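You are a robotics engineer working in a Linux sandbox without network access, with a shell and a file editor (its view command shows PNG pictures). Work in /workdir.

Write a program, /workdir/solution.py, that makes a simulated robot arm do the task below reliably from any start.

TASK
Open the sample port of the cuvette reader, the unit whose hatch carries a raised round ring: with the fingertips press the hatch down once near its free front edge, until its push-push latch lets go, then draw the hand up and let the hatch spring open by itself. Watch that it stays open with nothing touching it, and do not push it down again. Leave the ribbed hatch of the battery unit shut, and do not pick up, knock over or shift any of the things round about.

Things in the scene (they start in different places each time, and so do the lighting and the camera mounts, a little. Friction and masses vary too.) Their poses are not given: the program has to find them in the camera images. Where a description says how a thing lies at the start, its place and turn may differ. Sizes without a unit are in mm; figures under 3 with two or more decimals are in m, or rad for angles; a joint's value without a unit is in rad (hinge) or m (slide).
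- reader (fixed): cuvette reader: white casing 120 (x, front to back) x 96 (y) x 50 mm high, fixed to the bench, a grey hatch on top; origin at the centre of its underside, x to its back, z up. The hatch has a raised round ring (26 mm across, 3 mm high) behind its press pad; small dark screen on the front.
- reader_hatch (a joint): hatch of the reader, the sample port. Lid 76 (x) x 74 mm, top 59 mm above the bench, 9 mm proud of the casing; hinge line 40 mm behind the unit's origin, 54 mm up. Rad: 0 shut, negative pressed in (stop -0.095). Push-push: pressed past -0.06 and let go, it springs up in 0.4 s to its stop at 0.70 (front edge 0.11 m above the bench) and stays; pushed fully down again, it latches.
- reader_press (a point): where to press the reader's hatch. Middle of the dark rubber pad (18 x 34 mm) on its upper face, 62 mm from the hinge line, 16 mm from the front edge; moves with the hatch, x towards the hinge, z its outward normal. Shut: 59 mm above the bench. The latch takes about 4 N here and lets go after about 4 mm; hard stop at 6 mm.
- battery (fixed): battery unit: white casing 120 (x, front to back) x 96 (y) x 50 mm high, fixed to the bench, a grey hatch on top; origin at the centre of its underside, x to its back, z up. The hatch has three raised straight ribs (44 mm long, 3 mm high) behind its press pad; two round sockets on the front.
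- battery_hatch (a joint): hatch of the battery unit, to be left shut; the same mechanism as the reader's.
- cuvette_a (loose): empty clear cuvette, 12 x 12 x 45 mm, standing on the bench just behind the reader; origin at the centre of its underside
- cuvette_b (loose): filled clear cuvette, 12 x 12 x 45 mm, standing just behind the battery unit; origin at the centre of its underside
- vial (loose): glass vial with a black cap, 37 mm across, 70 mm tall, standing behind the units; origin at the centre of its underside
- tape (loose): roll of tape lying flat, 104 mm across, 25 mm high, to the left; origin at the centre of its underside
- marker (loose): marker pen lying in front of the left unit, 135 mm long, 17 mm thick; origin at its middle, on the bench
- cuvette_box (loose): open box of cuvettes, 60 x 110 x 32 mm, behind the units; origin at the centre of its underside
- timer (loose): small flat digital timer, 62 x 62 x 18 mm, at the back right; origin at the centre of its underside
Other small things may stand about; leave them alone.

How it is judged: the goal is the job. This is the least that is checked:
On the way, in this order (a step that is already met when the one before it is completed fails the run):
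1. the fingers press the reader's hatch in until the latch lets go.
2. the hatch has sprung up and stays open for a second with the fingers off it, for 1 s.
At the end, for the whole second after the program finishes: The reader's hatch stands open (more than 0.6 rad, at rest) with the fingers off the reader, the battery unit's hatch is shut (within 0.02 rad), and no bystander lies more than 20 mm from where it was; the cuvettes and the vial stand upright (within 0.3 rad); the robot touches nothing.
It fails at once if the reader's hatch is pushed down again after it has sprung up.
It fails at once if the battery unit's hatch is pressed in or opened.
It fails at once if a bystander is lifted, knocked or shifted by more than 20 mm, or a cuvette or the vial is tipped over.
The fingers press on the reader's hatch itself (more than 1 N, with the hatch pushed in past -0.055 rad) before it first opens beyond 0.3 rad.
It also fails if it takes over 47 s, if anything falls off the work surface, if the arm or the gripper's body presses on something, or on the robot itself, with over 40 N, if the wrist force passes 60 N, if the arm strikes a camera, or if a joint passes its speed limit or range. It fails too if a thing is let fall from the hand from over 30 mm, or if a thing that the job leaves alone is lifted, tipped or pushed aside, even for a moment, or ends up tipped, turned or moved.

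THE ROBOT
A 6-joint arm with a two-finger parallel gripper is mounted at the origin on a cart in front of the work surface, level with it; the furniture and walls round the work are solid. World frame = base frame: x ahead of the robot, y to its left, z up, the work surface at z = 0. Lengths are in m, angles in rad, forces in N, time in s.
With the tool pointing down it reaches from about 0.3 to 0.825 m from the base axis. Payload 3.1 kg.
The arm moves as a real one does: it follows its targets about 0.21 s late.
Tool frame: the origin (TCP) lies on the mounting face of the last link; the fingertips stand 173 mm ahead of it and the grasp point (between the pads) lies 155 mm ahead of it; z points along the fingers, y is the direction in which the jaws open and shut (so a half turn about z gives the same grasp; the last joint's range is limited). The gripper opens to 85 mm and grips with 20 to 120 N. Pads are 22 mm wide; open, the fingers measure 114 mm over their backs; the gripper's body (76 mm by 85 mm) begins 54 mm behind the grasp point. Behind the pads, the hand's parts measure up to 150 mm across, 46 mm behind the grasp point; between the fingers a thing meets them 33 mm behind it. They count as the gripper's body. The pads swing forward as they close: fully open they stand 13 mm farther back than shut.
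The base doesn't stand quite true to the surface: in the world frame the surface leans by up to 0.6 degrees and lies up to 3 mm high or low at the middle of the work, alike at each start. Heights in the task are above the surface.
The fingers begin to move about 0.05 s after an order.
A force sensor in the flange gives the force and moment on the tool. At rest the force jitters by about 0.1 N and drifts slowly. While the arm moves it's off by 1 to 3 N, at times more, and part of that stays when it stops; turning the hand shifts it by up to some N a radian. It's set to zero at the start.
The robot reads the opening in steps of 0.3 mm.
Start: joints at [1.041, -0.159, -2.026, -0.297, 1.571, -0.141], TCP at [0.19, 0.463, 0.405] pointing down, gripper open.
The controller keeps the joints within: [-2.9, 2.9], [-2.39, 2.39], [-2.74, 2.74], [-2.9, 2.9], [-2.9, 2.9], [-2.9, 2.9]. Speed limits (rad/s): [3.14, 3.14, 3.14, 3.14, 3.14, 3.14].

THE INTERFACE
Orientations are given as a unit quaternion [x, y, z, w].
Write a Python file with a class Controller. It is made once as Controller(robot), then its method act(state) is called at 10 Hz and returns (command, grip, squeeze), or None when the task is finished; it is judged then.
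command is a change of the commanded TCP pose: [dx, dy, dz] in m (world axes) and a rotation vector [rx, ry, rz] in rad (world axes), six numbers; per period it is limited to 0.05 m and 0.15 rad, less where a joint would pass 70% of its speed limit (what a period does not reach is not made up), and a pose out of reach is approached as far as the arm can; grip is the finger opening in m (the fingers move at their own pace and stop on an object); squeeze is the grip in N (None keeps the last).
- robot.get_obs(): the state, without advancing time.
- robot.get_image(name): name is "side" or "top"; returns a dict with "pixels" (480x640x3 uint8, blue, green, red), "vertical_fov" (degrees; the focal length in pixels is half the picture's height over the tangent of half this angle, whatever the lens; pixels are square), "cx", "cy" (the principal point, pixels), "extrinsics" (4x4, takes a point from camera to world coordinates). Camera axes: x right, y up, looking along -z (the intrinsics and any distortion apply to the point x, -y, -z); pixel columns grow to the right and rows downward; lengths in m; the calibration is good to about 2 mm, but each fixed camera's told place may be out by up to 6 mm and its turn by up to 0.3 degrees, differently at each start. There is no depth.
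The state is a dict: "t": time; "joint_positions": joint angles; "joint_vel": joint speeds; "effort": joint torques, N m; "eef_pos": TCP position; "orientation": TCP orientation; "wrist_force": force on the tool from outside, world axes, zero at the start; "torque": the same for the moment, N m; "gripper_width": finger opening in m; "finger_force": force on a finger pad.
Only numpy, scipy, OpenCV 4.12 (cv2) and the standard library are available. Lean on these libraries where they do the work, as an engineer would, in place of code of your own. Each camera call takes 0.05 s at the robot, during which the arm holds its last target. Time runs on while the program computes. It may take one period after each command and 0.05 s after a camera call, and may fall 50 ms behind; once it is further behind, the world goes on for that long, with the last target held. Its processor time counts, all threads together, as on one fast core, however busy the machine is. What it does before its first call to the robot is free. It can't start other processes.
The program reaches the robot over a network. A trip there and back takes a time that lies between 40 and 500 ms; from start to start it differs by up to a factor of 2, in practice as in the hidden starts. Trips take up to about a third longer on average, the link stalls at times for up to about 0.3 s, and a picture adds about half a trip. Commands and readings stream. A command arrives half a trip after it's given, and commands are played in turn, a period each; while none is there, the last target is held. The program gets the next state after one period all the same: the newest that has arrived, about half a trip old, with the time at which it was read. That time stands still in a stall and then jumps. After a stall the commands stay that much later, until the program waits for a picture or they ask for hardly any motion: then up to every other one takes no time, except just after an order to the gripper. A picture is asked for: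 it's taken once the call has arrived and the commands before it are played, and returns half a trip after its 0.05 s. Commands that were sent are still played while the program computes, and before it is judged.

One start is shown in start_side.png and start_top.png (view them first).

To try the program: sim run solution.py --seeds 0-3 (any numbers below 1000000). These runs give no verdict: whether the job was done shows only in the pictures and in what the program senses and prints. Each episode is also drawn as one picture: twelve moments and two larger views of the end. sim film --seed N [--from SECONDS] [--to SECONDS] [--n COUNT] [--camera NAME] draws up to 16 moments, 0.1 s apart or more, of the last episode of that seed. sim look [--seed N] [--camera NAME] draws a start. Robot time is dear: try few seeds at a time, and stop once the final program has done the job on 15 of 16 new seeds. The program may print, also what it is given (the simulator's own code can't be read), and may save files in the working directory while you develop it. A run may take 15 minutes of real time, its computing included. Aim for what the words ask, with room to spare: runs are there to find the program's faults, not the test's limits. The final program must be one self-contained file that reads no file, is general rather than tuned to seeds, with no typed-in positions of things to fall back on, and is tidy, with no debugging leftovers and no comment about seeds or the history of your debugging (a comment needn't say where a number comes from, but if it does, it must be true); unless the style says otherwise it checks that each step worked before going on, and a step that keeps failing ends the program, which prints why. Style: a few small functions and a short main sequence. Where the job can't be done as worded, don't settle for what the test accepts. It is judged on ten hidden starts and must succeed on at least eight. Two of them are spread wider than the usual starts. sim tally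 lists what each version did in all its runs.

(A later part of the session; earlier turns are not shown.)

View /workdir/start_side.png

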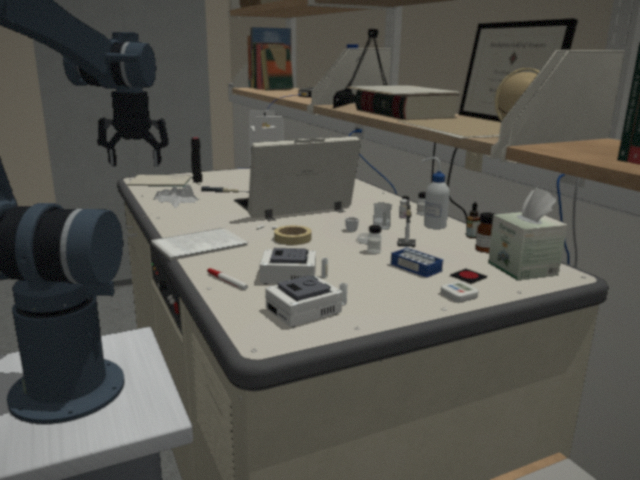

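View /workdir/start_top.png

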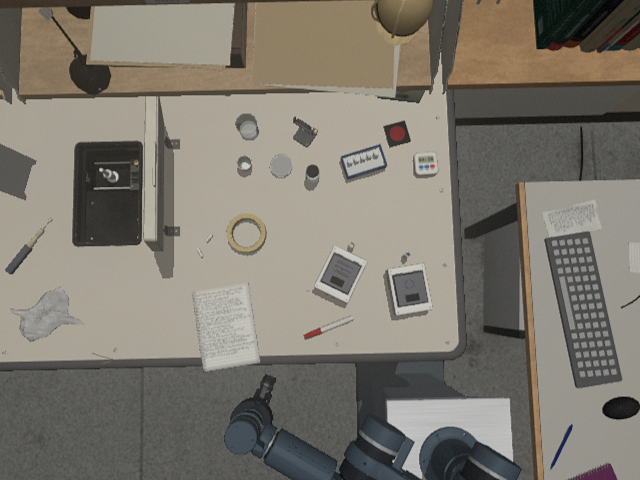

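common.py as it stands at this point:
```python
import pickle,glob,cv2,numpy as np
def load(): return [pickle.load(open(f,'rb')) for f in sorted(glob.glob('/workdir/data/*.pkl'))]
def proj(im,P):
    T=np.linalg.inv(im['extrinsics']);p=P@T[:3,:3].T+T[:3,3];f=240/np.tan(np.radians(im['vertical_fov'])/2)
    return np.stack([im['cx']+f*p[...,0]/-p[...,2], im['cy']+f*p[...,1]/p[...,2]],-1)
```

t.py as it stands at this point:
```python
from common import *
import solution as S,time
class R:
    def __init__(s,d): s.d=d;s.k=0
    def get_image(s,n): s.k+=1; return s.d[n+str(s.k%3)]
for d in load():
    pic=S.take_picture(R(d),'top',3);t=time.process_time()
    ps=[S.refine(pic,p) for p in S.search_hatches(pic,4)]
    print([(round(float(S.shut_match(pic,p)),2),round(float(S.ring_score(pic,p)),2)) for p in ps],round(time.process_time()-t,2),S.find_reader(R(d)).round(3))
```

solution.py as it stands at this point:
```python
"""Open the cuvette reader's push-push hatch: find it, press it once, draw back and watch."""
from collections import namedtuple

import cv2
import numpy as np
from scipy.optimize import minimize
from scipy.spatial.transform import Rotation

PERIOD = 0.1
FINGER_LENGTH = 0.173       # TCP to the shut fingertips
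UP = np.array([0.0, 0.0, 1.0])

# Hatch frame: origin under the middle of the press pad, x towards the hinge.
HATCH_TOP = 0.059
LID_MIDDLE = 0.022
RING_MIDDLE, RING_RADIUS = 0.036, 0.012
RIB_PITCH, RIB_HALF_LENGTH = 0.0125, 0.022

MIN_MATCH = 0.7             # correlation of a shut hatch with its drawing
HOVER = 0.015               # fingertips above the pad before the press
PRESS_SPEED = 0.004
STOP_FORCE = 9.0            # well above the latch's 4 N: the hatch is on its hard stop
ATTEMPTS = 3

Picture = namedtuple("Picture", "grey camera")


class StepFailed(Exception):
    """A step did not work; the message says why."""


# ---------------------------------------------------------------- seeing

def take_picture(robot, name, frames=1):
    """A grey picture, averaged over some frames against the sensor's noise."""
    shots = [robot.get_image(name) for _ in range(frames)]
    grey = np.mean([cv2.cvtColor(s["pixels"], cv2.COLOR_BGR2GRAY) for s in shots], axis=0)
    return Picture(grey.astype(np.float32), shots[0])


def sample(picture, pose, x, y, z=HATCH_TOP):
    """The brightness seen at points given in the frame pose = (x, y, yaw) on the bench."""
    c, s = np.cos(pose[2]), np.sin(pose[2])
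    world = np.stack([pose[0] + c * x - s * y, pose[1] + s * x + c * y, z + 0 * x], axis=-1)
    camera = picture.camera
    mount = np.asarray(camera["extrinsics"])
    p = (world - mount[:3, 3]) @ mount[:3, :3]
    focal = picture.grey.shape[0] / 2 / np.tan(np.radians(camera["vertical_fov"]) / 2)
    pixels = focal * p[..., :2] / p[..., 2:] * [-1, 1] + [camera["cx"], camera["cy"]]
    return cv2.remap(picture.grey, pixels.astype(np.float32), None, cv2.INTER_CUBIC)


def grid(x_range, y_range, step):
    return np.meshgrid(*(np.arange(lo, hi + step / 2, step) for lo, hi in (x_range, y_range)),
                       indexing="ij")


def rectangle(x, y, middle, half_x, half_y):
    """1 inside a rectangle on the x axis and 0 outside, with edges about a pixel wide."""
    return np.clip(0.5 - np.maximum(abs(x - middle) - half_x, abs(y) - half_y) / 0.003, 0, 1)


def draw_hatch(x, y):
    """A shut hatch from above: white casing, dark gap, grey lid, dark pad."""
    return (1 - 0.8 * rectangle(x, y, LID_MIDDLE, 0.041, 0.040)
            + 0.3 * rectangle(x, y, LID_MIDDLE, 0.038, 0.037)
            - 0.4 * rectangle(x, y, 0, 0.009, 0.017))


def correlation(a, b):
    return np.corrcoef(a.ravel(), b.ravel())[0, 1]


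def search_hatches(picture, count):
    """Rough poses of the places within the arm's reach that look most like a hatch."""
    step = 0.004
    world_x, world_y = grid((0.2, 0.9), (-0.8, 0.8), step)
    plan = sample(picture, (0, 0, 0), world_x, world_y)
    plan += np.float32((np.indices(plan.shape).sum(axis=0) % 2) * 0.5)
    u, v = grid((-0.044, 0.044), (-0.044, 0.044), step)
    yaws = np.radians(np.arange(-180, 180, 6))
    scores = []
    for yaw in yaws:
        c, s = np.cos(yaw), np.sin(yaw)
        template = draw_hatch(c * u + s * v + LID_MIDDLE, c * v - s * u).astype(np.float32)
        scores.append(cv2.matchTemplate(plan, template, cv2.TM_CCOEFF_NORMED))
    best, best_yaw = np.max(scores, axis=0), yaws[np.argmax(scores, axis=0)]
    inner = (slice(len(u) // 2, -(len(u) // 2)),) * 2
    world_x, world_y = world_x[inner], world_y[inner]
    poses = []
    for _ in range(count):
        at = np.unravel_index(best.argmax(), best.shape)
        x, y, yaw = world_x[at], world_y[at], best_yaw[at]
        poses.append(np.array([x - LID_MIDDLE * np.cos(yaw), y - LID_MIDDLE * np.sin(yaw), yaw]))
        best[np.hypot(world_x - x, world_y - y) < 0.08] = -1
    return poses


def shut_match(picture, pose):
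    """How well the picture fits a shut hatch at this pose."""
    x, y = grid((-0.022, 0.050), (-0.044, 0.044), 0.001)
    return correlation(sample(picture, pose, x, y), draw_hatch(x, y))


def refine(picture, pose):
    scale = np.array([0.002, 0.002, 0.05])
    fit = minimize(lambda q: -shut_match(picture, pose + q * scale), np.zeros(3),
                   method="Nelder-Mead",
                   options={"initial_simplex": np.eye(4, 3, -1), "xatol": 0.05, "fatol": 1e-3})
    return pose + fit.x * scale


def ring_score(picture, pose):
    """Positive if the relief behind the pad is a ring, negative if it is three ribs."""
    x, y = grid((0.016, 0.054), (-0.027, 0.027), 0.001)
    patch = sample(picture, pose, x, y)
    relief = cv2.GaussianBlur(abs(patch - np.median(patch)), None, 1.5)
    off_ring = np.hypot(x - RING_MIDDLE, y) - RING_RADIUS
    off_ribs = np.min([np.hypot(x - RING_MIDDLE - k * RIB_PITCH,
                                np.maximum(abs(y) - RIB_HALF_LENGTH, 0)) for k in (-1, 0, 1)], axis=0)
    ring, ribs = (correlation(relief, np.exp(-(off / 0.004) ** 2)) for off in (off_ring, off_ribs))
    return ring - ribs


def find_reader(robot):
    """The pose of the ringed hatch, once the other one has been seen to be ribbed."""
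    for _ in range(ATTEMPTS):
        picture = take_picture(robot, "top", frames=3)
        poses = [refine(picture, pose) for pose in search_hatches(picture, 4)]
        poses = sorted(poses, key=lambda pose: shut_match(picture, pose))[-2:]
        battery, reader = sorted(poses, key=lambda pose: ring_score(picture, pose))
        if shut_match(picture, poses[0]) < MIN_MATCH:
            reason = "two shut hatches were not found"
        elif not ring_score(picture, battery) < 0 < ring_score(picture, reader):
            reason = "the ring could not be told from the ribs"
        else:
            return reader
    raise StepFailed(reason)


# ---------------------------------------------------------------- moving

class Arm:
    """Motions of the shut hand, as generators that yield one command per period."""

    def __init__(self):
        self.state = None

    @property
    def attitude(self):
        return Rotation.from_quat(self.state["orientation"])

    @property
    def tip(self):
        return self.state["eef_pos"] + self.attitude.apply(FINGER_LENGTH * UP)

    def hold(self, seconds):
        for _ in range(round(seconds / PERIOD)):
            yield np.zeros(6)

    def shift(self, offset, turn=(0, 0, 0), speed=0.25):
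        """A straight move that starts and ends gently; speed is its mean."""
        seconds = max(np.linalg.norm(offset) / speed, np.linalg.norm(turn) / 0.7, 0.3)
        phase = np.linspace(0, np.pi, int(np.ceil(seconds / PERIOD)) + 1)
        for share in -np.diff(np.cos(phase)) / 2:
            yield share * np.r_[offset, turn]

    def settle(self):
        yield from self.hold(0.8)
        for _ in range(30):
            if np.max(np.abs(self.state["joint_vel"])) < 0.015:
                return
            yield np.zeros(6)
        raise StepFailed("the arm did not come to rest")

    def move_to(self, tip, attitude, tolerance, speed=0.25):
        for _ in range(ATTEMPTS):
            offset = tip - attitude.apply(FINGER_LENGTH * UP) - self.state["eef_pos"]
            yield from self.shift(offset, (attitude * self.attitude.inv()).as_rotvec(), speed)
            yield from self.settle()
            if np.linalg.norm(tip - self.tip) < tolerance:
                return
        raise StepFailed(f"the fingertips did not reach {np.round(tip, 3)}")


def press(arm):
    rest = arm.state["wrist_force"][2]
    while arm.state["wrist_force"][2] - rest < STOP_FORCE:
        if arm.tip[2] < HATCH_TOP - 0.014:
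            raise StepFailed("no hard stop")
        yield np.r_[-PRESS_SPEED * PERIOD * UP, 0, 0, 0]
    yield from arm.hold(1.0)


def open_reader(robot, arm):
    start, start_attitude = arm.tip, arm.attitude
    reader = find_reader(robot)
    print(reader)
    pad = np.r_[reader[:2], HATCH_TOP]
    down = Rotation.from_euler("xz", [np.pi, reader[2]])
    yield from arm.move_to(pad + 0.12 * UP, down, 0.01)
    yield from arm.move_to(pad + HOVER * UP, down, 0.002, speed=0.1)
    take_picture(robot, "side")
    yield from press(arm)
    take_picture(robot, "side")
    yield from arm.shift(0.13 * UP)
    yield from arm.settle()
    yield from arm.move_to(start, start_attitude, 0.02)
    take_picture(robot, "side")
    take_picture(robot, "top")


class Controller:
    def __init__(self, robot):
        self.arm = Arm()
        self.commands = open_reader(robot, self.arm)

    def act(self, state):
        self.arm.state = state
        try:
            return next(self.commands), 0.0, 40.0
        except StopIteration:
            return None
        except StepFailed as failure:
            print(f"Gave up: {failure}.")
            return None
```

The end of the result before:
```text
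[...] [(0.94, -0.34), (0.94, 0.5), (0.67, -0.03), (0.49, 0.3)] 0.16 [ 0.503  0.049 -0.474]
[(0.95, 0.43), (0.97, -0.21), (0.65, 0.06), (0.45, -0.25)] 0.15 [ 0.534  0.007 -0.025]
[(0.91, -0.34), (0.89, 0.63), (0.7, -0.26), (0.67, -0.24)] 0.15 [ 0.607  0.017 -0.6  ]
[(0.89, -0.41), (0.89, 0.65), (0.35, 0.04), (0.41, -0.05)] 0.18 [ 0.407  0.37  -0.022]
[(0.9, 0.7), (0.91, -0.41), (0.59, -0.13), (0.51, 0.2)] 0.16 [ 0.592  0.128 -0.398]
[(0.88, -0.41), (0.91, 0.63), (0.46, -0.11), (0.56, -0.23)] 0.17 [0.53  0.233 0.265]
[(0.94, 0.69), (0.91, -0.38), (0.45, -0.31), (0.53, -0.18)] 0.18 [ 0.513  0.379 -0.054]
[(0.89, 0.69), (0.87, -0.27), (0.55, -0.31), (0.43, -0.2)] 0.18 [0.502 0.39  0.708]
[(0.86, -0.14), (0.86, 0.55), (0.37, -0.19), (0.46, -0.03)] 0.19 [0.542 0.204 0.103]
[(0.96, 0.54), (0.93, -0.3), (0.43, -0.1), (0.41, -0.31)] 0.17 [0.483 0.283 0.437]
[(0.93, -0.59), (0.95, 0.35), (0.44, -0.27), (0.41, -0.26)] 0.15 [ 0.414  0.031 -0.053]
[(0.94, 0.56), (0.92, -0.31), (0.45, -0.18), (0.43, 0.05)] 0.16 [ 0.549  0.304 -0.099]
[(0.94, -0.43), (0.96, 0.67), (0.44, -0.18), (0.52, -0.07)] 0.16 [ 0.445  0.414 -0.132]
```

```bash
cd /workdir; cat solution.py wrap.txt > dev.py; sim run dev.py --seeds 0; cat > l.py <<'E'
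import pickle,glob,sys,numpy as np
from scipy.spatial.transform import Rotation as R
np.set_printoptions(suppress=True,linewidth=200,precision=2)
L=pickle.load(open(sorted(glob.glob('logs/*'))[int(sys.argv[1])],'rb'))
cz=0
for i,(s,c) in enumerate(zip(L['st'],L['cmd'])):
    tip=s['eef_pos']+R.from_quat(s['orientation']).apply([0,0,.173])
    if c is not None: cz+=c[2]
    print(i,'%.2f'%s['t'],tip*1e3,'%.1f'%(cz*1e3),s['wrist_force'],'%.3f %.4f'%(abs(s['joint_vel']).max(),s['gripper_width']))
E
python3 l.py -1
```

```text
seed 0: ran (19.99 s, 0.1 s of it while the program computed)
  peaks (forces smoothed over 0.04 s; joint_speed as a share of its limit): {'wrist_N': 34.2, 'joint_speed': 0.31}
  printed:
    [ 0.50267363  0.04935465 -0.47407319]
seed 0 drawn, picture: /workdir/pics/film_15_0.png
1 run
0 0.00 [186.56 459.7  226.48] -0.2 [0. 0. 0.] 0.004 0.0854
1 0.88 [186.57 459.69 226.53] -0.8 [-0.04 -0.2   0.01] 0.002 0.0854
2 0.98 [186.57 459.7  226.55] -1.8 [ 0.08 -0.26  0.09] 0.007 0.0848
3 1.08 [186.56 459.68 226.79] -3.2 [ 0.01 -0.08 -0.33] 0.022 0.0720
4 1.18 [187.36 459.49 228.71] -4.9 [-0.12  0.02 -0.87] 0.058 0.0579
5 1.28 [191.77 456.58 230.81] -7.0 [-0.53  0.54  0.56] 0.158 0.0426
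6 1.38 [198.73 448.75 229.89] -9.3 [ 0.45  1.75 -0.31] 0.236 0.0269
7 1.48 [207.98 437.92 228.83] -11.9 [0.31 0.65 0.2 ] 0.312 0.0110
8 1.58 [219.07 424.16 227.36] -14.6 [1.12 1.12 0.28] 0.392 0.0000
9 1.68 [232.11 407.72 225.6 ] -17.6 [ 0.8   0.06 -0.15] 0.467 0.0000
10 1.78 [247.06 388.75 223.53] -20.6 [ 0.04  0.4  -0.1 ] 0.550 0.0000
11 1.88 [263.72 367.55 221.17] -23.7 [ 2.93 -0.88 -0.34] 0.620 0.0000
12 1.98 [281.79 344.48 218.57] -26.8 [ 3.22 -1.57 -0.16] 0.686 0.0000
13 2.08 [300.97 319.91 215.75] -29.9 [ 3.54 -1.77 -0.04] 0.730 0.0000
14 2.18 [320.91 294.26 212.78] -32.8 [ 3.33 -1.99 -0.17] 0.757 0.0000
15 2.28 [341.24 267.94 209.75] -35.6 [ 6.19 -1.4   0.24] 0.771 0.0000
16 2.38 [361.85 241.51 208.7 ] -38.2 [ 4.9  -4.07 -0.29] 0.754 0.0000
17 2.48 [380.12 217.23 206.1 ] -40.5 [ 5.24 -4.26  0.08] 0.728 0.0000
18 2.58 [398.93 188.64 199.35] -42.6 [ 5.89 -5.3  -0.26] 0.675 0.0000
19 2.68 [416.61 164.   195.41] -44.3 [ 6.   -6.53 -0.98] 0.613 0.0000
20 2.78 [433.96 141.   193.03] -45.7 [ 7.88 -6.92 -1.76] 0.540 0.0000
21 2.88 [449.76 119.6  190.68] -46.7 [ 6.78 -8.63  0.25] 0.479 0.0000
22 2.98 [463.94  99.71 188.59] -47.3 [ 6.35 -9.18  0.35] 0.426 0.0000
23 3.08 [476.23  81.2  186.77] -47.5 [ 7.05 -7.88  0.48] 0.375 0.0000
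24 3.18 [486.39  66.71 185.57] -47.5 [ 6.19 -9.54 -0.49] 0.256 0.0000
25 3.28 [494.77  57.83 185.19] -47.5 [ 6.4  -9.78 -0.06] 0.195 0.0000
26 3.38 [500.24  52.48 184.59] -47.5 [ 6.33 -9.87 -0.25] 0.123 0.0000
27 3.48 [503.24  50.06 184.24] -47.5 [ 5.83 -9.42  0.24] 0.058 0.0000
28 3.58 [504.65  49.22 184.16] -47.5 [ 5.91 -9.97 -0.02] 0.024 0.0000
29 3.68 [505.29  48.97 184.18] -47.5 [ 5.95 -9.8  -0.26] 0.013 0.0000
30 3.78 [505.58  48.89 184.2 ] -47.5 [  5.85 -10.34  -0.4 ] 0.005 0.0000
31 3.88 [505.71  48.84 184.22] -47.5 [  5.92 -10.24  -0.25] 0.005 0.0000
32 3.98 [505.79  48.8  184.23] -49.3 [  5.84 -10.07  -0.13] 0.004 0.0000
33 4.08 [505.83  48.76 184.24] -54.8 [ 5.65 -9.97 -0.22] 0.006 0.0000
34 4.18 [505.85  48.73 184.25] -63.6 [ 5.71 -9.96 -0.38] 0.005 0.0000
35 4.28 [506.17  48.7  184.23] -75.0 [ 5.96 -9.98 -0.48] 0.034 0.0000
36 4.38 [507.53  48.67 184.06] -88.3 [  5.17 -10.15  -0.41] 0.101 0.0000
37 4.48 [508.84  48.62 181.34] -102.6 [ 6.14 -9.5   1.25] 0.181 0.0000
38 4.58 [507.56  48.7  172.81] -116.8 [ 6.22 -9.92 -0.11] 0.271 0.0000
39 4.68 [506.7   48.77 160.95] -130.1 [  5.79 -11.31   1.02] 0.352 0.0000
40 4.78 [506.46  48.82 148.76] -141.5 [  5.67 -10.47   0.2 ] 0.414 0.0000
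41 4.88 [506.12  48.88 135.31] -150.3 [  6.58 -10.45   0.81] 0.444 0.0000
42 4.98 [505.74  48.94 121.54] -155.8 [  7.04 -10.53   0.76] 0.442 0.0000
43 5.08 [505.3   49.   108.37] -157.7 [  6.17 -10.04  -0.4 ] 0.414 0.0000
44 5.18 [504.83  49.05  96.67] -157.7 [  5.9  -11.18  -0.22] 0.352 0.0000
45 5.28 [504.43  49.09  87.95] -157.7 [  6.18 -10.61  -0.19] 0.278 0.0000
46 5.38 [503.74  49.15  80.56] -157.7 [ 6.42 -9.66  0.37] 0.171 0.0000
47 5.48 [503.35  49.2   76.95] -157.7 [  6.26 -10.3   -0.07] 0.083 0.0000
48 5.58 [503.21  49.23  75.43] -157.7 [  6.16 -10.26   0.13] 0.034 0.0000
49 5.68 [503.09  49.25  74.77] -157.7 [  6.41 -10.3    0.39] 0.011 0.0000
50 5.78 [502.99  49.26  74.46] -157.7 [  6.38 -10.39   0.2 ] 0.004 0.0000
51 5.88 [502.91  49.26  74.29] -157.7 [  6.47 -10.2    0.26] 0.003 0.0000
52 5.98 [502.86  49.26  74.18] -158.1 [  6.23 -10.17   0.23] 0.002 0.0000
53 6.34 [502.78  49.26  74.05] -158.5 [  6.66 -10.05  -0.18] 0.003 0.0000
54 6.44 [502.77  49.25  74.04] -158.9 [ 6.41 -9.88 -0.08] 0.002 0.0000
55 6.54 [502.69  49.27  73.86] -159.3 [  6.35 -10.07   0.14] 0.004 0.0000
56 6.64 [502.81  49.25  73.71] -159.7 [  6.47 -10.12   0.39] 0.015 0.0000
57 6.74 [502.78  49.26  73.33] -160.1 [ 6.21 -9.68  0.09] 0.013 0.0000
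58 6.84 [502.77  49.26  72.96] -160.5 [ 6.01 -9.75 -0.13] 0.011 0.0000
59 6.94 [502.76  49.26  72.57] -160.9 [ 6.05 -9.7   0.19] 0.012 0.0000
60 7.04 [502.77  49.26  72.18] -161.3 [ 6.02 -9.83  0.2 ] 0.012 0.0000
61 7.14 [502.76  49.25  71.78] -161.7 [ 6.03 -9.76  0.54] 0.015 0.0000
62 7.23 [502.76  49.26  71.41] -162.1 [ 6.34 -9.52  0.17] 0.015 0.0000
63 7.34 [502.76  49.26  70.98] -162.5 [  6.43 -10.29   0.  ] 0.015 0.0000
64 7.44 [502.76  49.25  70.58] -162.9 [  6.22 -10.19  -0.12] 0.013 0.0000
65 7.54 [502.76  49.26  70.18] -163.3 [ 6.81 -9.46  0.2 ] 0.013 0.0000
66 7.64 [502.76  49.25  69.78] -163.7 [ 6.84 -9.77  0.07] 0.016 0.0000
67 7.74 [502.76  49.26  69.39] -164.1 [ 6.71 -9.65  0.03] 0.015 0.0000
68 7.84 [502.76  49.26  68.98] -164.5 [ 6.87 -9.85  0.22] 0.016 0.0000
69 7.93 [502.76  49.25  68.62] -164.9 [ 7.02 -9.66  0.  ] 0.015 0.0000
70 8.04 [502.76  49.26  68.19] -165.3 [ 6.53 -9.69  0.21] 0.013 0.0000
71 8.14 [502.76  49.26  67.78] -165.7 [ 6.55 -9.86  0.58] 0.016 0.0000
72 8.24 [502.76  49.26  67.38] -166.1 [  6.28 -10.06   0.68] 0.014 0.0000
73 8.34 [502.76  49.25  66.99] -166.5 [  6.04 -10.14   1.11] 0.013 0.0000
74 8.44 [502.77  49.26  66.59] -166.9 [  5.8  -10.09   0.61] 0.015 0.0000
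75 8.54 [502.76  49.26  66.18] -167.3 [ 6.49 -9.97  0.55] 0.019 0.0000
76 8.64 [502.77  49.26  65.79] -167.7 [  6.   -10.35   0.36] 0.013 0.0000
77 8.74 [502.77  49.26  65.39] -168.1 [  6.2  -10.24   0.48] 0.012 0.0000
78 8.83 [502.76  49.25  65.02] -168.5 [  6.17 -10.08   0.29] 0.013 0.0000
79 8.94 [502.77  49.26  64.59] -168.9 [  6.21 -10.25   0.29] 0.015 0.0000
80 9.04 [502.77  49.25  64.19] -169.3 [  5.92 -10.36   0.44] 0.014 0.0000
81 9.14 [502.76  49.26  63.78] -169.7 [  6.02 -10.12   0.53] 0.013 0.0000
82 9.24 [502.76  49.25  63.38] -170.1 [  5.88 -10.29   0.46] 0.013 0.0000
83 9.34 [502.76  49.26  62.99] -170.5 [  6.46 -10.08   0.5 ] 0.019 0.0000
84 9.44 [502.77  49.26  62.59] -170.9 [  5.87 -10.08   0.75] 0.015 0.0000
85 9.54 [502.76  49.26  62.18] -171.3 [  6.41 -10.33  -0.05] 0.012 0.0000
86 9.64 [502.77  49.25  61.79] -171.7 [  6.51 -10.7    0.32] 0.017 0.0000
87 9.74 [502.77  49.25  61.4 ] -172.1 [  5.79 -10.54   0.3 ] 0.012 0.0000
88 9.84 [502.76  49.26  61.01] -172.5 [  6.4  -10.73   0.7 ] 0.014 0.0000
89 9.93 [502.76  49.26  60.64] -172.9 [  5.91 -10.5    0.61] 0.013 0.0000
90 10.04 [502.76  49.26  60.22] -173.3 [  5.76 -10.47   0.62] 0.014 0.0000
91 10.14 [502.76  49.26  59.81] -173.7 [ 6.17 -9.96  0.61] 0.019 0.0000
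92 10.24 [502.77  49.25  59.42] -174.1 [  6.32 -10.28   0.73] 0.013 0.0000
93 10.34 [502.76  49.26  59.02] -174.5 [  6.36 -10.46   0.41] 0.014 0.0000
94 10.44 [502.76  49.26  58.62] -174.9 [ 6.24 -9.9   0.62] 0.014 0.0000
95 10.53 [502.76  49.25  58.25] -175.3 [  6.33 -10.01   0.29] 0.014 0.0000
96 10.64 [502.76  49.26  57.81] -175.7 [  6.26 -10.49   0.34] 0.014 0.0000
97 10.74 [502.81  49.28  57.51] -176.1 [  4.95 -10.18   2.35] 0.015 0.0000
98 10.84 [502.84  49.32  57.27] -176.5 [  2.45 -10.04   5.07] 0.014 0.0000
99 10.94 [502.82  49.33  56.86] -176.9 [  1.86 -10.07   5.31] 0.017 0.0000
100 11.04 [502.8   49.34  56.42] -177.3 [  1.63 -10.01   5.41] 0.014 0.0000
101 11.14 [502.79  49.36  55.98] -177.7 [  0.91 -10.34   5.51] 0.015 0.0000
102 11.24 [502.78  49.37  55.57] -178.1 [  1.22 -10.14   4.86] 0.012 0.0000
103 11.34 [502.76  49.39  55.16] -178.5 [ 0.9  -9.88  4.88] 0.011 0.0000
104 11.44 [502.75  49.41  54.76] -178.9 [  1.05 -10.26   4.93] 0.016 0.0000
105 11.53 [502.73  49.41  54.38] -179.3 [  1.09 -10.09   5.53] 0.015 0.0000
106 11.64 [502.72  49.41  53.94] -179.7 [  1.04 -10.09   5.63] 0.013 0.0000
107 11.74 [502.71  49.42  53.49] -180.1 [  1.7  -10.29   5.16] 0.014 0.0000
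108 11.84 [502.7   49.44  53.05] -180.5 [  1.53 -10.6    5.09] 0.018 0.0000
109 11.94 [502.7   49.43  52.61] -180.9 [ 2.06 -9.66  5.1 ] 0.014 0.0000
110 12.04 [502.69  49.43  52.19] -181.3 [  1.69 -10.14   5.01] 0.017 0.0000
111 12.14 [502.8   49.49  52.03] -181.7 [ -1.48 -10.51   8.67] 0.012 0.0000
112 12.23 [502.87  49.54  51.93] -181.7 [ -4.76 -10.52  12.47] 0.012 0.0000
113 12.34 [502.97  49.6   51.84] -181.7 [ -8.74 -10.89  16.72] 0.048 0.0000
114 12.44 [503.06  49.67  51.76] -181.7 [-12.56 -10.89  20.8 ] 0.017 0.0000
115 12.54 [503.12  49.71  51.7 ] -181.7 [-14.85 -11.61  23.56] 0.010 0.0000
116 12.64 [503.15  49.73  51.67] -181.7 [-15.93 -11.59  25.06] 0.005 0.0000
117 12.74 [503.15  49.74  51.66] -181.7 [-16.32 -11.68  25.43] 0.001 0.0000
118 12.84 [503.16  49.75  51.65] -181.7 [-16.46 -11.63  25.62] 0.002 0.0000
119 12.94 [503.17  49.74  51.67] -181.7 [-16.61 -11.6   25.51] 0.003 0.0000
120 13.04 [503.17  49.75  51.66] -181.7 [-16.64 -11.5   25.78] 0.003 0.0000
121 13.14 [503.17  49.74  51.67] -181.7 [-16.44 -11.58  25.67] 0.004 0.0000
122 13.24 [503.17  49.75  51.66] -173.0 [-16.61 -11.66  25.66] 0.002 0.0000
123 13.60 [503.17  49.74  51.66] -149.2 [-16.84 -11.74  25.66] 0.004 0.0000
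124 13.71 [503.16  49.75  51.66] -116.7 [-16.59 -11.73  25.74] 0.004 0.0000
125 13.81 [502.87  49.63  51.94] -84.2 [ -4.63 -12.17  12.73] 0.140 0.0000
126 13.90 [500.56  49.27  55.7 ] -60.4 [  7.73 -11.06   1.08] 0.478 -0.0000
127 14.01 [498.99  49.2   72.17] -51.7 [  5.7  -10.59  -1.27] 0.818 0.0000
128 14.11 [500.43  49.18  98.09] -51.7 [ 6.23 -9.96 -0.06] 0.959 0.0000
129 14.21 [501.9   49.16 126.56] -51.7 [ 6.88 -9.95  0.16] 0.887 0.0000
130 14.31 [502.44  49.17 149.96] -51.7 [ 6.15 -9.61  0.89] 0.603 0.0000
131 14.41 [501.94  49.19 163.49] -51.7 [  6.91 -10.5    0.35] 0.312 0.0000
132 14.51 [501.2   49.21 169.74] -51.7 [ 6.14 -9.99  0.39] 0.160 0.0000
133 14.61 [501.65  49.2  174.19] -51.7 [  6.5  -10.54  -0.18] 0.071 0.0000
134 14.71 [502.04  49.18 176.72] -51.7 [  6.05 -10.03  -0.54] 0.032 0.0000
135 14.81 [502.34  49.17 178.16] -51.7 [ 6.56 -9.92 -0.03] 0.015 0.0000
136 14.91 [502.54  48.89 179.  ] -51.5 [  6.16 -10.41  -0.59] 0.009 0.0000
137 15.01 [502.65  48.76 179.46] -50.9 [  5.92 -10.12  -0.38] 0.005 0.0000
138 15.11 [502.72  48.66 179.72] -49.9 [  6.24 -10.06  -0.46] 0.004 0.0000
139 15.21 [502.65  48.67 180.12] -48.5 [  6.   -10.77  -0.26] 0.021 0.0000
140 15.31 [502.34  50.76 181.99] -46.8 [  6.14 -10.71  -0.88] 0.073 0.0000
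141 15.41 [500.42  55.57 184.86] -44.7 [  6.8  -10.9    0.99] 0.135 0.0000
142 15.51 [493.54  63.55 184.22] -42.4 [  6.93 -10.48  -0.37] 0.196 0.0000
143 15.61 [484.7   74.6  184.59] -39.8 [ 7.75 -9.83  0.26] 0.259 0.0000
144 15.71 [473.82  88.46 185.7 ] -37.0 [ 7.93 -9.37  0.82] 0.331 0.0000
145 15.81 [461.23 105.25 187.72] -34.1 [ 6.85 -9.07  0.42] 0.403 0.0000
146 15.91 [446.74 124.59 190.06] -31.0 [ 7.49 -7.18 -1.  ] 0.479 0.0000
147 16.01 [430.53 146.14 192.63] -27.9 [ 6.23 -7.15  1.06] 0.555 0.0000
148 16.11 [412.88 169.55 195.4 ] -24.8 [ 6.81 -6.87  0.71] 0.630 0.0000
149 16.21 [394.07 194.4  198.28] -21.8 [ 6.61 -6.8  -0.85] 0.686 0.0000
150 16.31 [374.44 220.21 201.26] -18.9 [ 5.9  -6.1   0.19] 0.740 0.0000
151 16.40 [355.84 244.29 203.8 ] -16.1 [ 4.45 -5.23  0.87] 0.766 0.0000
152 16.50 [333.64 269.67 203.45] -13.5 [ 5.44 -3.37  0.15] 0.777 0.0000
153 16.61 [311.11 297.34 206.72] -11.2 [ 4.83 -2.85 -0.18] 0.770 0.0000
154 16.71 [291.2  322.72 210.54] -9.1 [ 3.91 -0.98 -0.24] 0.741 0.0000
155 16.81 [271.56 347.03 213.42] -7.4 [ 3.71 -1.04  0.7 ] 0.698 0.0000
156 16.91 [252.88 370.12 216.15] -6.0 [ 3.74 -1.62 -0.53] 0.614 0.0000
157 17.01 [236.64 390.42 218.61] -5.0 [ 2.36 -1.89  0.38] 0.538 0.0000
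158 17.11 [222.05 408.63 220.81] -4.4 [1.38 0.04 1.8 ] 0.464 0.0000
159 17.21 [209.43 424.32 222.68] -4.2 [ 1.12 -0.41 -0.53] 0.379 0.0000
160 17.31 [199.03 437.22 224.2 ] -4.2 [-0.89 -0.14 -0.2 ] 0.293 0.0000
161 17.41 [191.93 447.43 225.67] -4.2 [-0.01 -0.15 -0.72] 0.186 0.0000
162 17.51 [188.28 454.3  226.69] -4.2 [ 0.1  -0.34 -0.95] 0.119 0.0000
163 17.61 [186.95 457.81 227.03] -4.2 [-0.44  0.83 -0.64] 0.059 0.0000
164 17.71 [186.69 459.37 227.19] -4.2 [-0.68  0.04 -0.31] 0.028 0.0000
165 17.81 [186.78 460.01 227.28] -4.2 [-0.41  0.39 -0.26] 0.012 0.0000
166 17.91 [186.88 460.29 227.36] -4.2 [-0.38  0.3  -0.47] 0.009 0.0000
167 18.01 [186.93 460.41 227.4 ] -4.2 [-0.14  0.05  0.09] 0.003 0.0000
168 18.10 [186.93 460.49 227.43] -4.2 [ 0.11  0.01 -0.12] 0.003 0.0000
```

View /workdir/pics/film_15_0.png

```bash
cd /workdir; cat > v2.py <<'E'
from common import *
L=pickle.load(open(sorted(glob.glob('logs/*'))[-1],'rb'))
t=[]
for n,i,im in L['im'][2:]:
    u,v=proj(im,np.array([.51,.05,.07])).astype(int)
    t.append(cv2.resize(im['pixels'][v-50:v+50,u-50:u+50],None,fx=6,fy=6,interpolation=cv2.INTER_CUBIC))
t.append(t[0]*0)
cv2.imwrite('v.png',np.vstack([np.hstack(t[:3]),np.hstack(t[3:6])]))
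E
python3 v2.py
```

View /workdir/v.png

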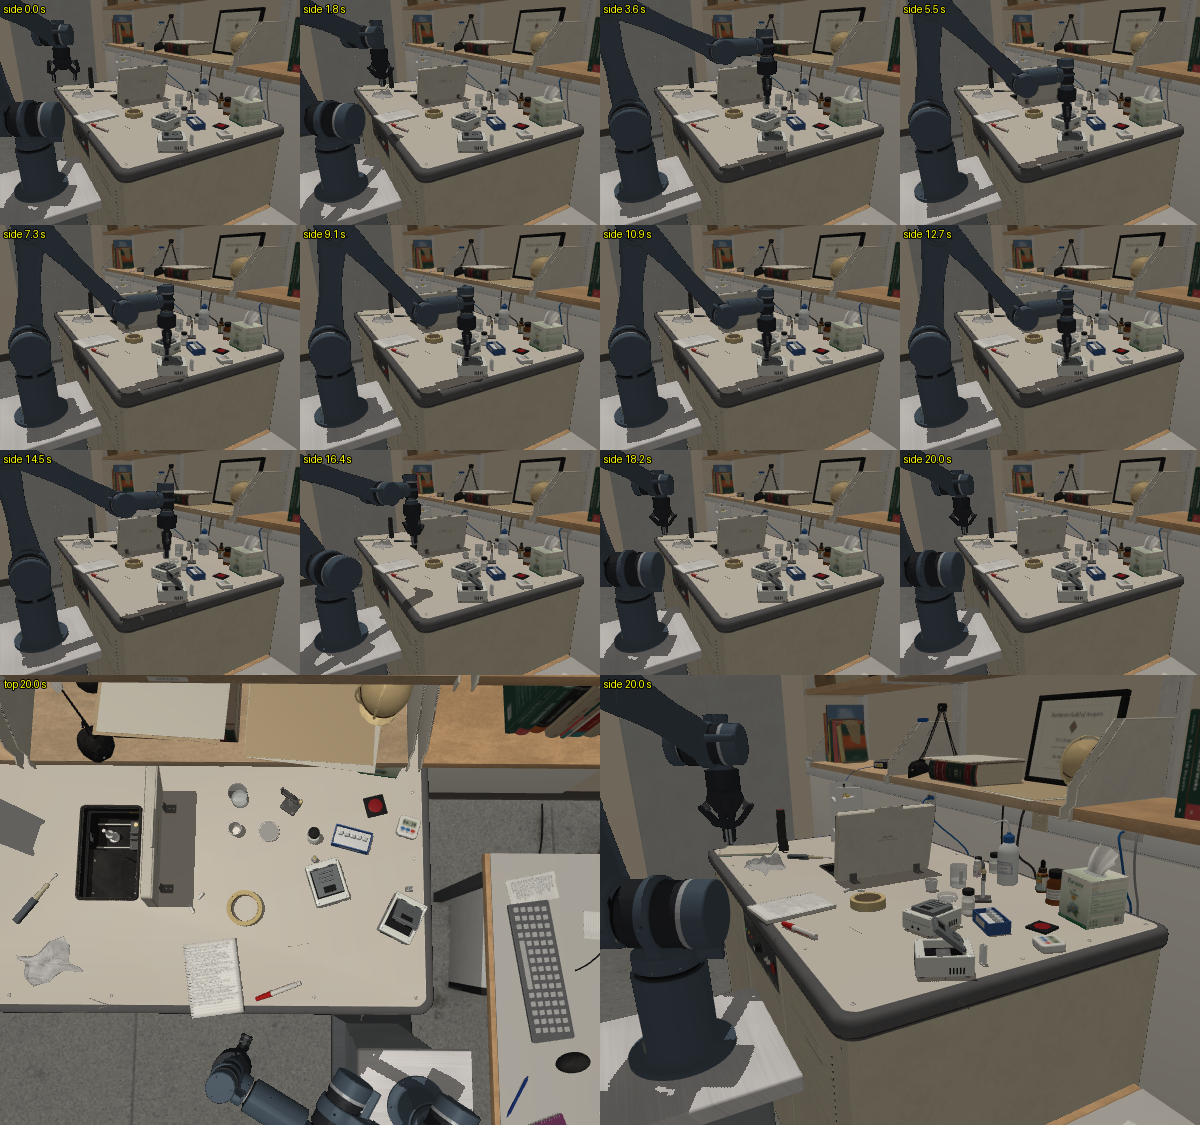

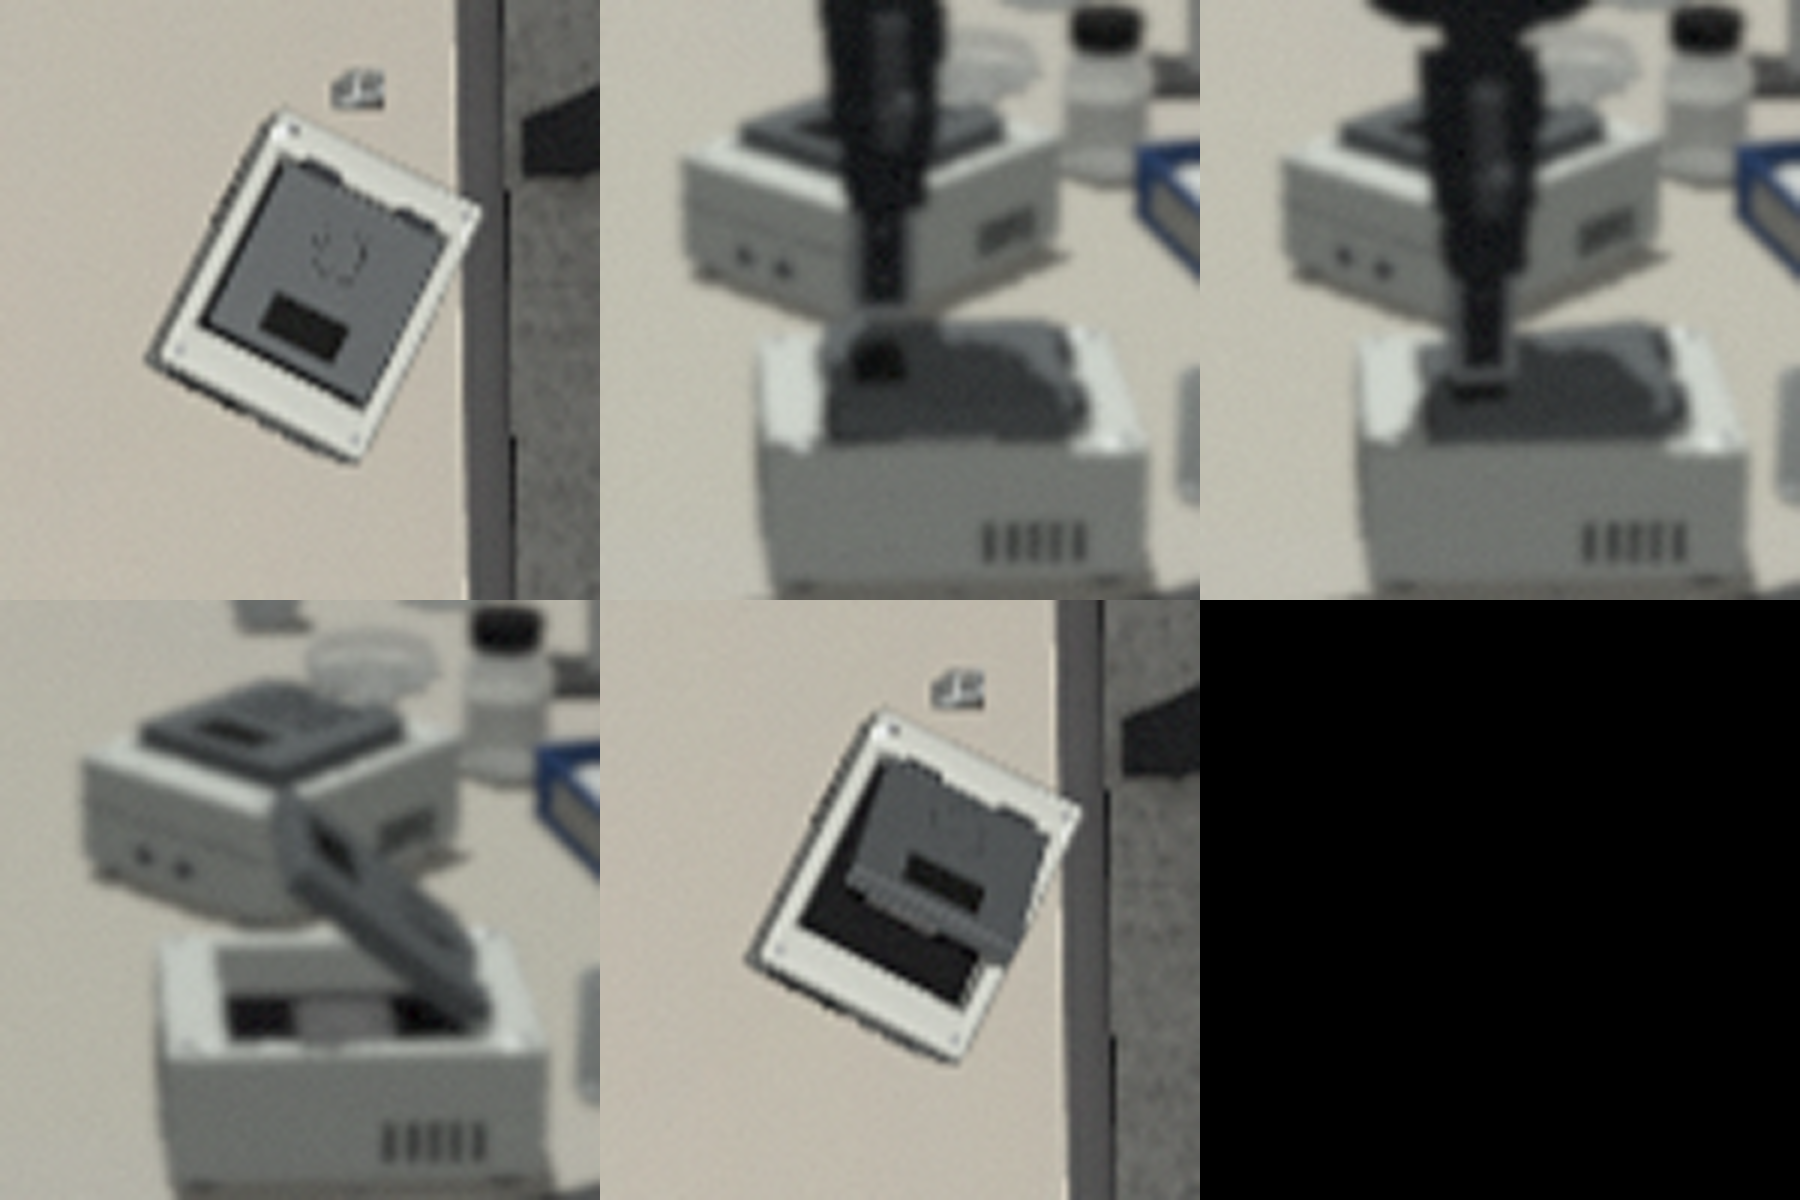

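```bash
cd /workdir; python3 - <<'E'
s=open('solution.py').read()
def rep(a,b):
    global s
    assert s.count(a)==1,a
    s=s.replace(a,b)
rep("from scipy.optimize","from scipy.ndimage import median_filter\nfrom scipy.optimize")
rep("LID_MIDDLE = 0.022\n","HINGE_X, HINGE_Z = 0.062, 0.054\nLID_MIDDLE = 0.022\n")
rep(s[s.index("MIN_MATCH"):s.index("Picture = ")],'''MIN_MATCH = 0.65            # correlation of a hatch with its drawing
MIN_RING_LEAD = 0.3         # of the reader's ring score over the battery unit's
SHUT_BELOW, OPEN_ABOVE = 0.15, 0.6      # hatch angles

TRAVEL_HEIGHT = 0.19        # of the fingertips, well above the open hatch
HOVER = 0.010               # fingertips above the pad before the press
TOUCH_SPEED, TOUCH_FORCE = 0.003, 2.5
PUSH_SPEED, STOP_FORCE = 0.0012, 8.5    # twice the latch's force: the hatch is on its hard stop
HEIGHT_DOUBT = 0.008        # how far the pad may lie below its nominal height
MIN_STROKE, MAX_STROKE = 0.003, 0.008
SQUEEZE = 40.0

ATTEMPTS = 3
LAST_RETRY_TIME = 26.0      # a later second press would overrun the time allowed

''')
rep("    plan += np.float32((np.indices(plan.shape).sum(axis=0) % 2) * 0.5)\n","")
rep("abs(patch - np.median(patch))","abs(patch / median_filter(patch, 13) - 1)")
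rep("""        elif not ring_score(picture, battery) < 0 < ring_score(picture, reader):
""","""        elif ring_score(picture, reader) < max(ring_score(picture, battery) + MIN_RING_LEAD, 0):
""")
rep('''    raise StepFailed(reason)
''','''    raise StepFailed(reason)


def hatch_angle(robot, pose):
    """The angle at which the lid with its dark pad fits the view from above."""
    x, y = grid((-0.013, 0.040), (-0.030, 0.030), 0.001)
    along, above = HINGE_X - x, HATCH_TOP - HINGE_Z
    angles = np.arange(0, 0.9, 0.02)
    for _ in range(ATTEMPTS):
        picture = take_picture(robot, "top")
        fits = [correlation(sample(picture, pose, HINGE_X - along * c + above * s, y,
                                   HINGE_Z + along * s + above * c), draw_hatch(x, y))
                for c, s in zip(np.cos(angles), np.sin(angles))]
        if max(fits) > MIN_MATCH:
            return angles[np.argmax(fits)]
    raise StepFailed("the reader's hatch could not be made out after the press")
''')
rep(s[s.index("def press(arm)"):s.index("class Controller")],'''    def lower_until(self, force, speed, floor):
        """Creep down until the upward force reads `force`; the height there, or None at `floor`."""
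        last_reading = None
        while self.state["wrist_force"][2] < force:
            if self.tip[2] < floor:
                return None
            fresh = self.state["t"] != last_reading     # never advance blind in a stall
            last_reading = self.state["t"]
            yield np.r_[-speed * PERIOD * fresh * UP, 0, 0, 0]
        return self.tip[2]


# ---------------------------------------------------------------- the job

def press(arm):
    """From just above the pad, push the hatch on to its stop. Returns what went wrong, if anything."""
    unloaded = []
    for command in arm.hold(0.4):
        unloaded.append(arm.state["wrist_force"][2])
        yield command
    zero = np.mean(unloaded)
    touch = yield from arm.lower_until(zero + TOUCH_FORCE, TOUCH_SPEED, HATCH_TOP - HEIGHT_DOUBT)
    if touch is None:
        return "the fingers did not meet the hatch"
    stop = yield from arm.lower_until(zero + STOP_FORCE, PUSH_SPEED, touch - MAX_STROKE)
    if stop is None:
        return "the hatch's stop was not felt"
    yield from arm.hold(0.2)
    if touch - stop < MIN_STROKE:
        return "the hatch did not give"
    return None


def press_and_draw_back(arm, reader):
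    """Press the pad once, lift clear of the rising hatch and return to where the hand was."""
    start, start_attitude = arm.tip, arm.attitude
    down = Rotation.from_euler("xz", [np.pi, reader[2]])
    yield from arm.move_to(np.r_[reader[:2], TRAVEL_HEIGHT], down, 0.015)
    yield from arm.move_to(np.r_[reader[:2], HATCH_TOP + 3 * HOVER], down, 0.004, speed=0.15)
    yield from arm.move_to(np.r_[reader[:2], HATCH_TOP + HOVER], down, 0.002, speed=0.04)
    trouble = yield from press(arm)
    yield from arm.shift((TRAVEL_HEIGHT - arm.tip[2]) * UP)
    yield from arm.settle()
    yield from arm.move_to(start, start_attitude, 0.02)
    return trouble


def open_reader(robot, arm):
    reader = find_reader(robot)
    while True:
        trouble = yield from press_and_draw_back(arm, reader)
        angle = hatch_angle(robot, reader)
        if angle > SHUT_BELOW:      # only a hatch seen to be shut is ever pressed again
            break
        if arm.state["t"] > LAST_RETRY_TIME:
            raise StepFailed(trouble or "the hatch stayed shut after the press")
        reader = find_reader(robot)
    yield from arm.hold(1.2)
    angle = min(angle, hatch_angle(robot, reader))
    if angle < OPEN_ABOVE:
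        raise StepFailed(f"the hatch stands at only {angle:.2f} rad")
    print(f"The reader's hatch stays open, at about {angle:.2f} rad.")


''')
s=s.replace('3)}")\n\n\n    def lower','3)}")\n\n    def lower')
rep("0.0, 40.0","0.0, SQUEEZE")
open('solution.py','w').write(s)
E
python3 t.py
cat > t2.py <<'E'
from common import *
import solution as S
class R:
    def __init__(s,im): s.im=im
    def get_image(s,n): return s.im
L=pickle.load(open(sorted(glob.glob('logs/*'))[0],'rb'))
p=S.find_reader(R(L['im'][0][2]));print(S.hatch_angle(R(L['im'][0][2]),p),S.hatch_angle(R(L['im'][-1][2]),p))
rng=np.random.default_rng(0);res=[]
for d in load():
    im=d['top0'];p=S.find_reader(R(im));print(S.hatch_angle(R(im),p),end=' ')
    for k in range(8):
        c=proj(im,np.r_[p[:2]+rng.uniform(-.02,.05,2),.059]);a=rng.uniform(0,7)
        v,u=np.indices((480,640));m=np.clip((u-c[0])*np.cos(a)+(v-c[1])*np.sin(a),0,1)
        j=dict(im,pixels=(im['pixels']*(1-.45*m[...,None])).astype('u1'))
        try: q=S.find_reader(R(j));res.append((round(np.linalg.norm(q[:2]-p[:2])*1e3,1),round(abs(q[2]-p[2]),2)))
        except S.StepFailed as e: res.append(str(e))
print([r for r in res if isinstance(r,str) or r[0]>2],len(res))
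E
python3 t2.py
```

```text
[(0.91, -0.65), (0.96, 0.54), (0.41, 0.12), (0.41, -0.22)] 0.23 [0.469 0.347 0.191]
[(0.94, -0.18), (0.94, 0.5), (0.67, 0.04), (0.49, 0.28)] 0.17 [ 0.503  0.049 -0.474]
[(0.95, 0.36), (0.97, -0.13), (0.65, 0.08), (0.45, -0.22)] 0.17 [ 0.534  0.007 -0.025]
[(0.91, -0.24), (0.89, 0.63), (0.7, -0.17), (0.67, 0.06)] 0.17 [ 0.607  0.017 -0.6  ]
[(0.89, -0.19), (0.89, 0.63), (0.35, -0.04), (0.41, -0.14)] 0.17 [ 0.407  0.37  -0.022]
[(0.9, 0.71), (0.91, -0.17), (0.59, -0.13), (0.51, 0.01)] 0.17 [ 0.592  0.128 -0.398]
[(0.88, -0.14), (0.91, 0.63), (0.46, 0.03), (0.56, -0.1)] 0.17 [0.53  0.233 0.265]
[(0.94, 0.69), (0.91, -0.16), (0.45, -0.0), (0.53, -0.38)] 0.19 [ 0.513  0.379 -0.054]
[(0.89, 0.7), (0.87, -0.0), (0.55, -0.19), (0.43, 0.03)] 0.19 [0.502 0.39  0.708]
[(0.86, -0.02), (0.86, 0.52), (0.37, 0.05), (0.46, 0.01)] 0.2 [0.542 0.204 0.103]
[(0.96, 0.56), (0.93, -0.23), (0.43, 0.01), (0.41, 0.11)] 0.2 [0.483 0.283 0.437]
[(0.93, -0.46), (0.95, 0.35), (0.44, -0.22), (0.41, 0.06)] 0.17 [ 0.414  0.031 -0.053]
[(0.94, 0.56), (0.92, -0.05), (0.45, 0.05), (0.43, -0.21)] 0.18 [ 0.549  0.304 -0.099]
[(0.94, -0.22), (0.96, 0.71), (0.44, 0.1), (0.52, -0.07)] 0.18 [ 0.445  0.414 -0.132]
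0.06 0.72
0.0 0.06 0.04 0.08 0.02 0.06 0.04 0.0 0.04 0.06 0.0 0.06 0.04 0.0 ['the ring could not be told from the ribs', 'the ring could not be told from the ribs', 'the ring could not be told from the ribs', 'the ring could not be told from the ribs', 'the ring could not be told from the ribs', 'two shut hatches were not found', 'two shut hatches were not found', 'two shut hatches were not found', 'two shut hatches were not found', 'two shut hatches were not found', 'two shut hatches were not found', 'two shut hatches were not found', 'two shut hatches were not found', 'two shut hatches were not found', 'two shut hatches were not found', 'two shut hatches were not found', 'two shut hatches were not found', 'two shut hatches were not found', 'two shut hatches were not found', 'two shut hatches were not found', 'two shut hatches were not found', 'two shut hatches were not found', 'two shut hatches were not found', 'two shut hatches were not found'] 112
```

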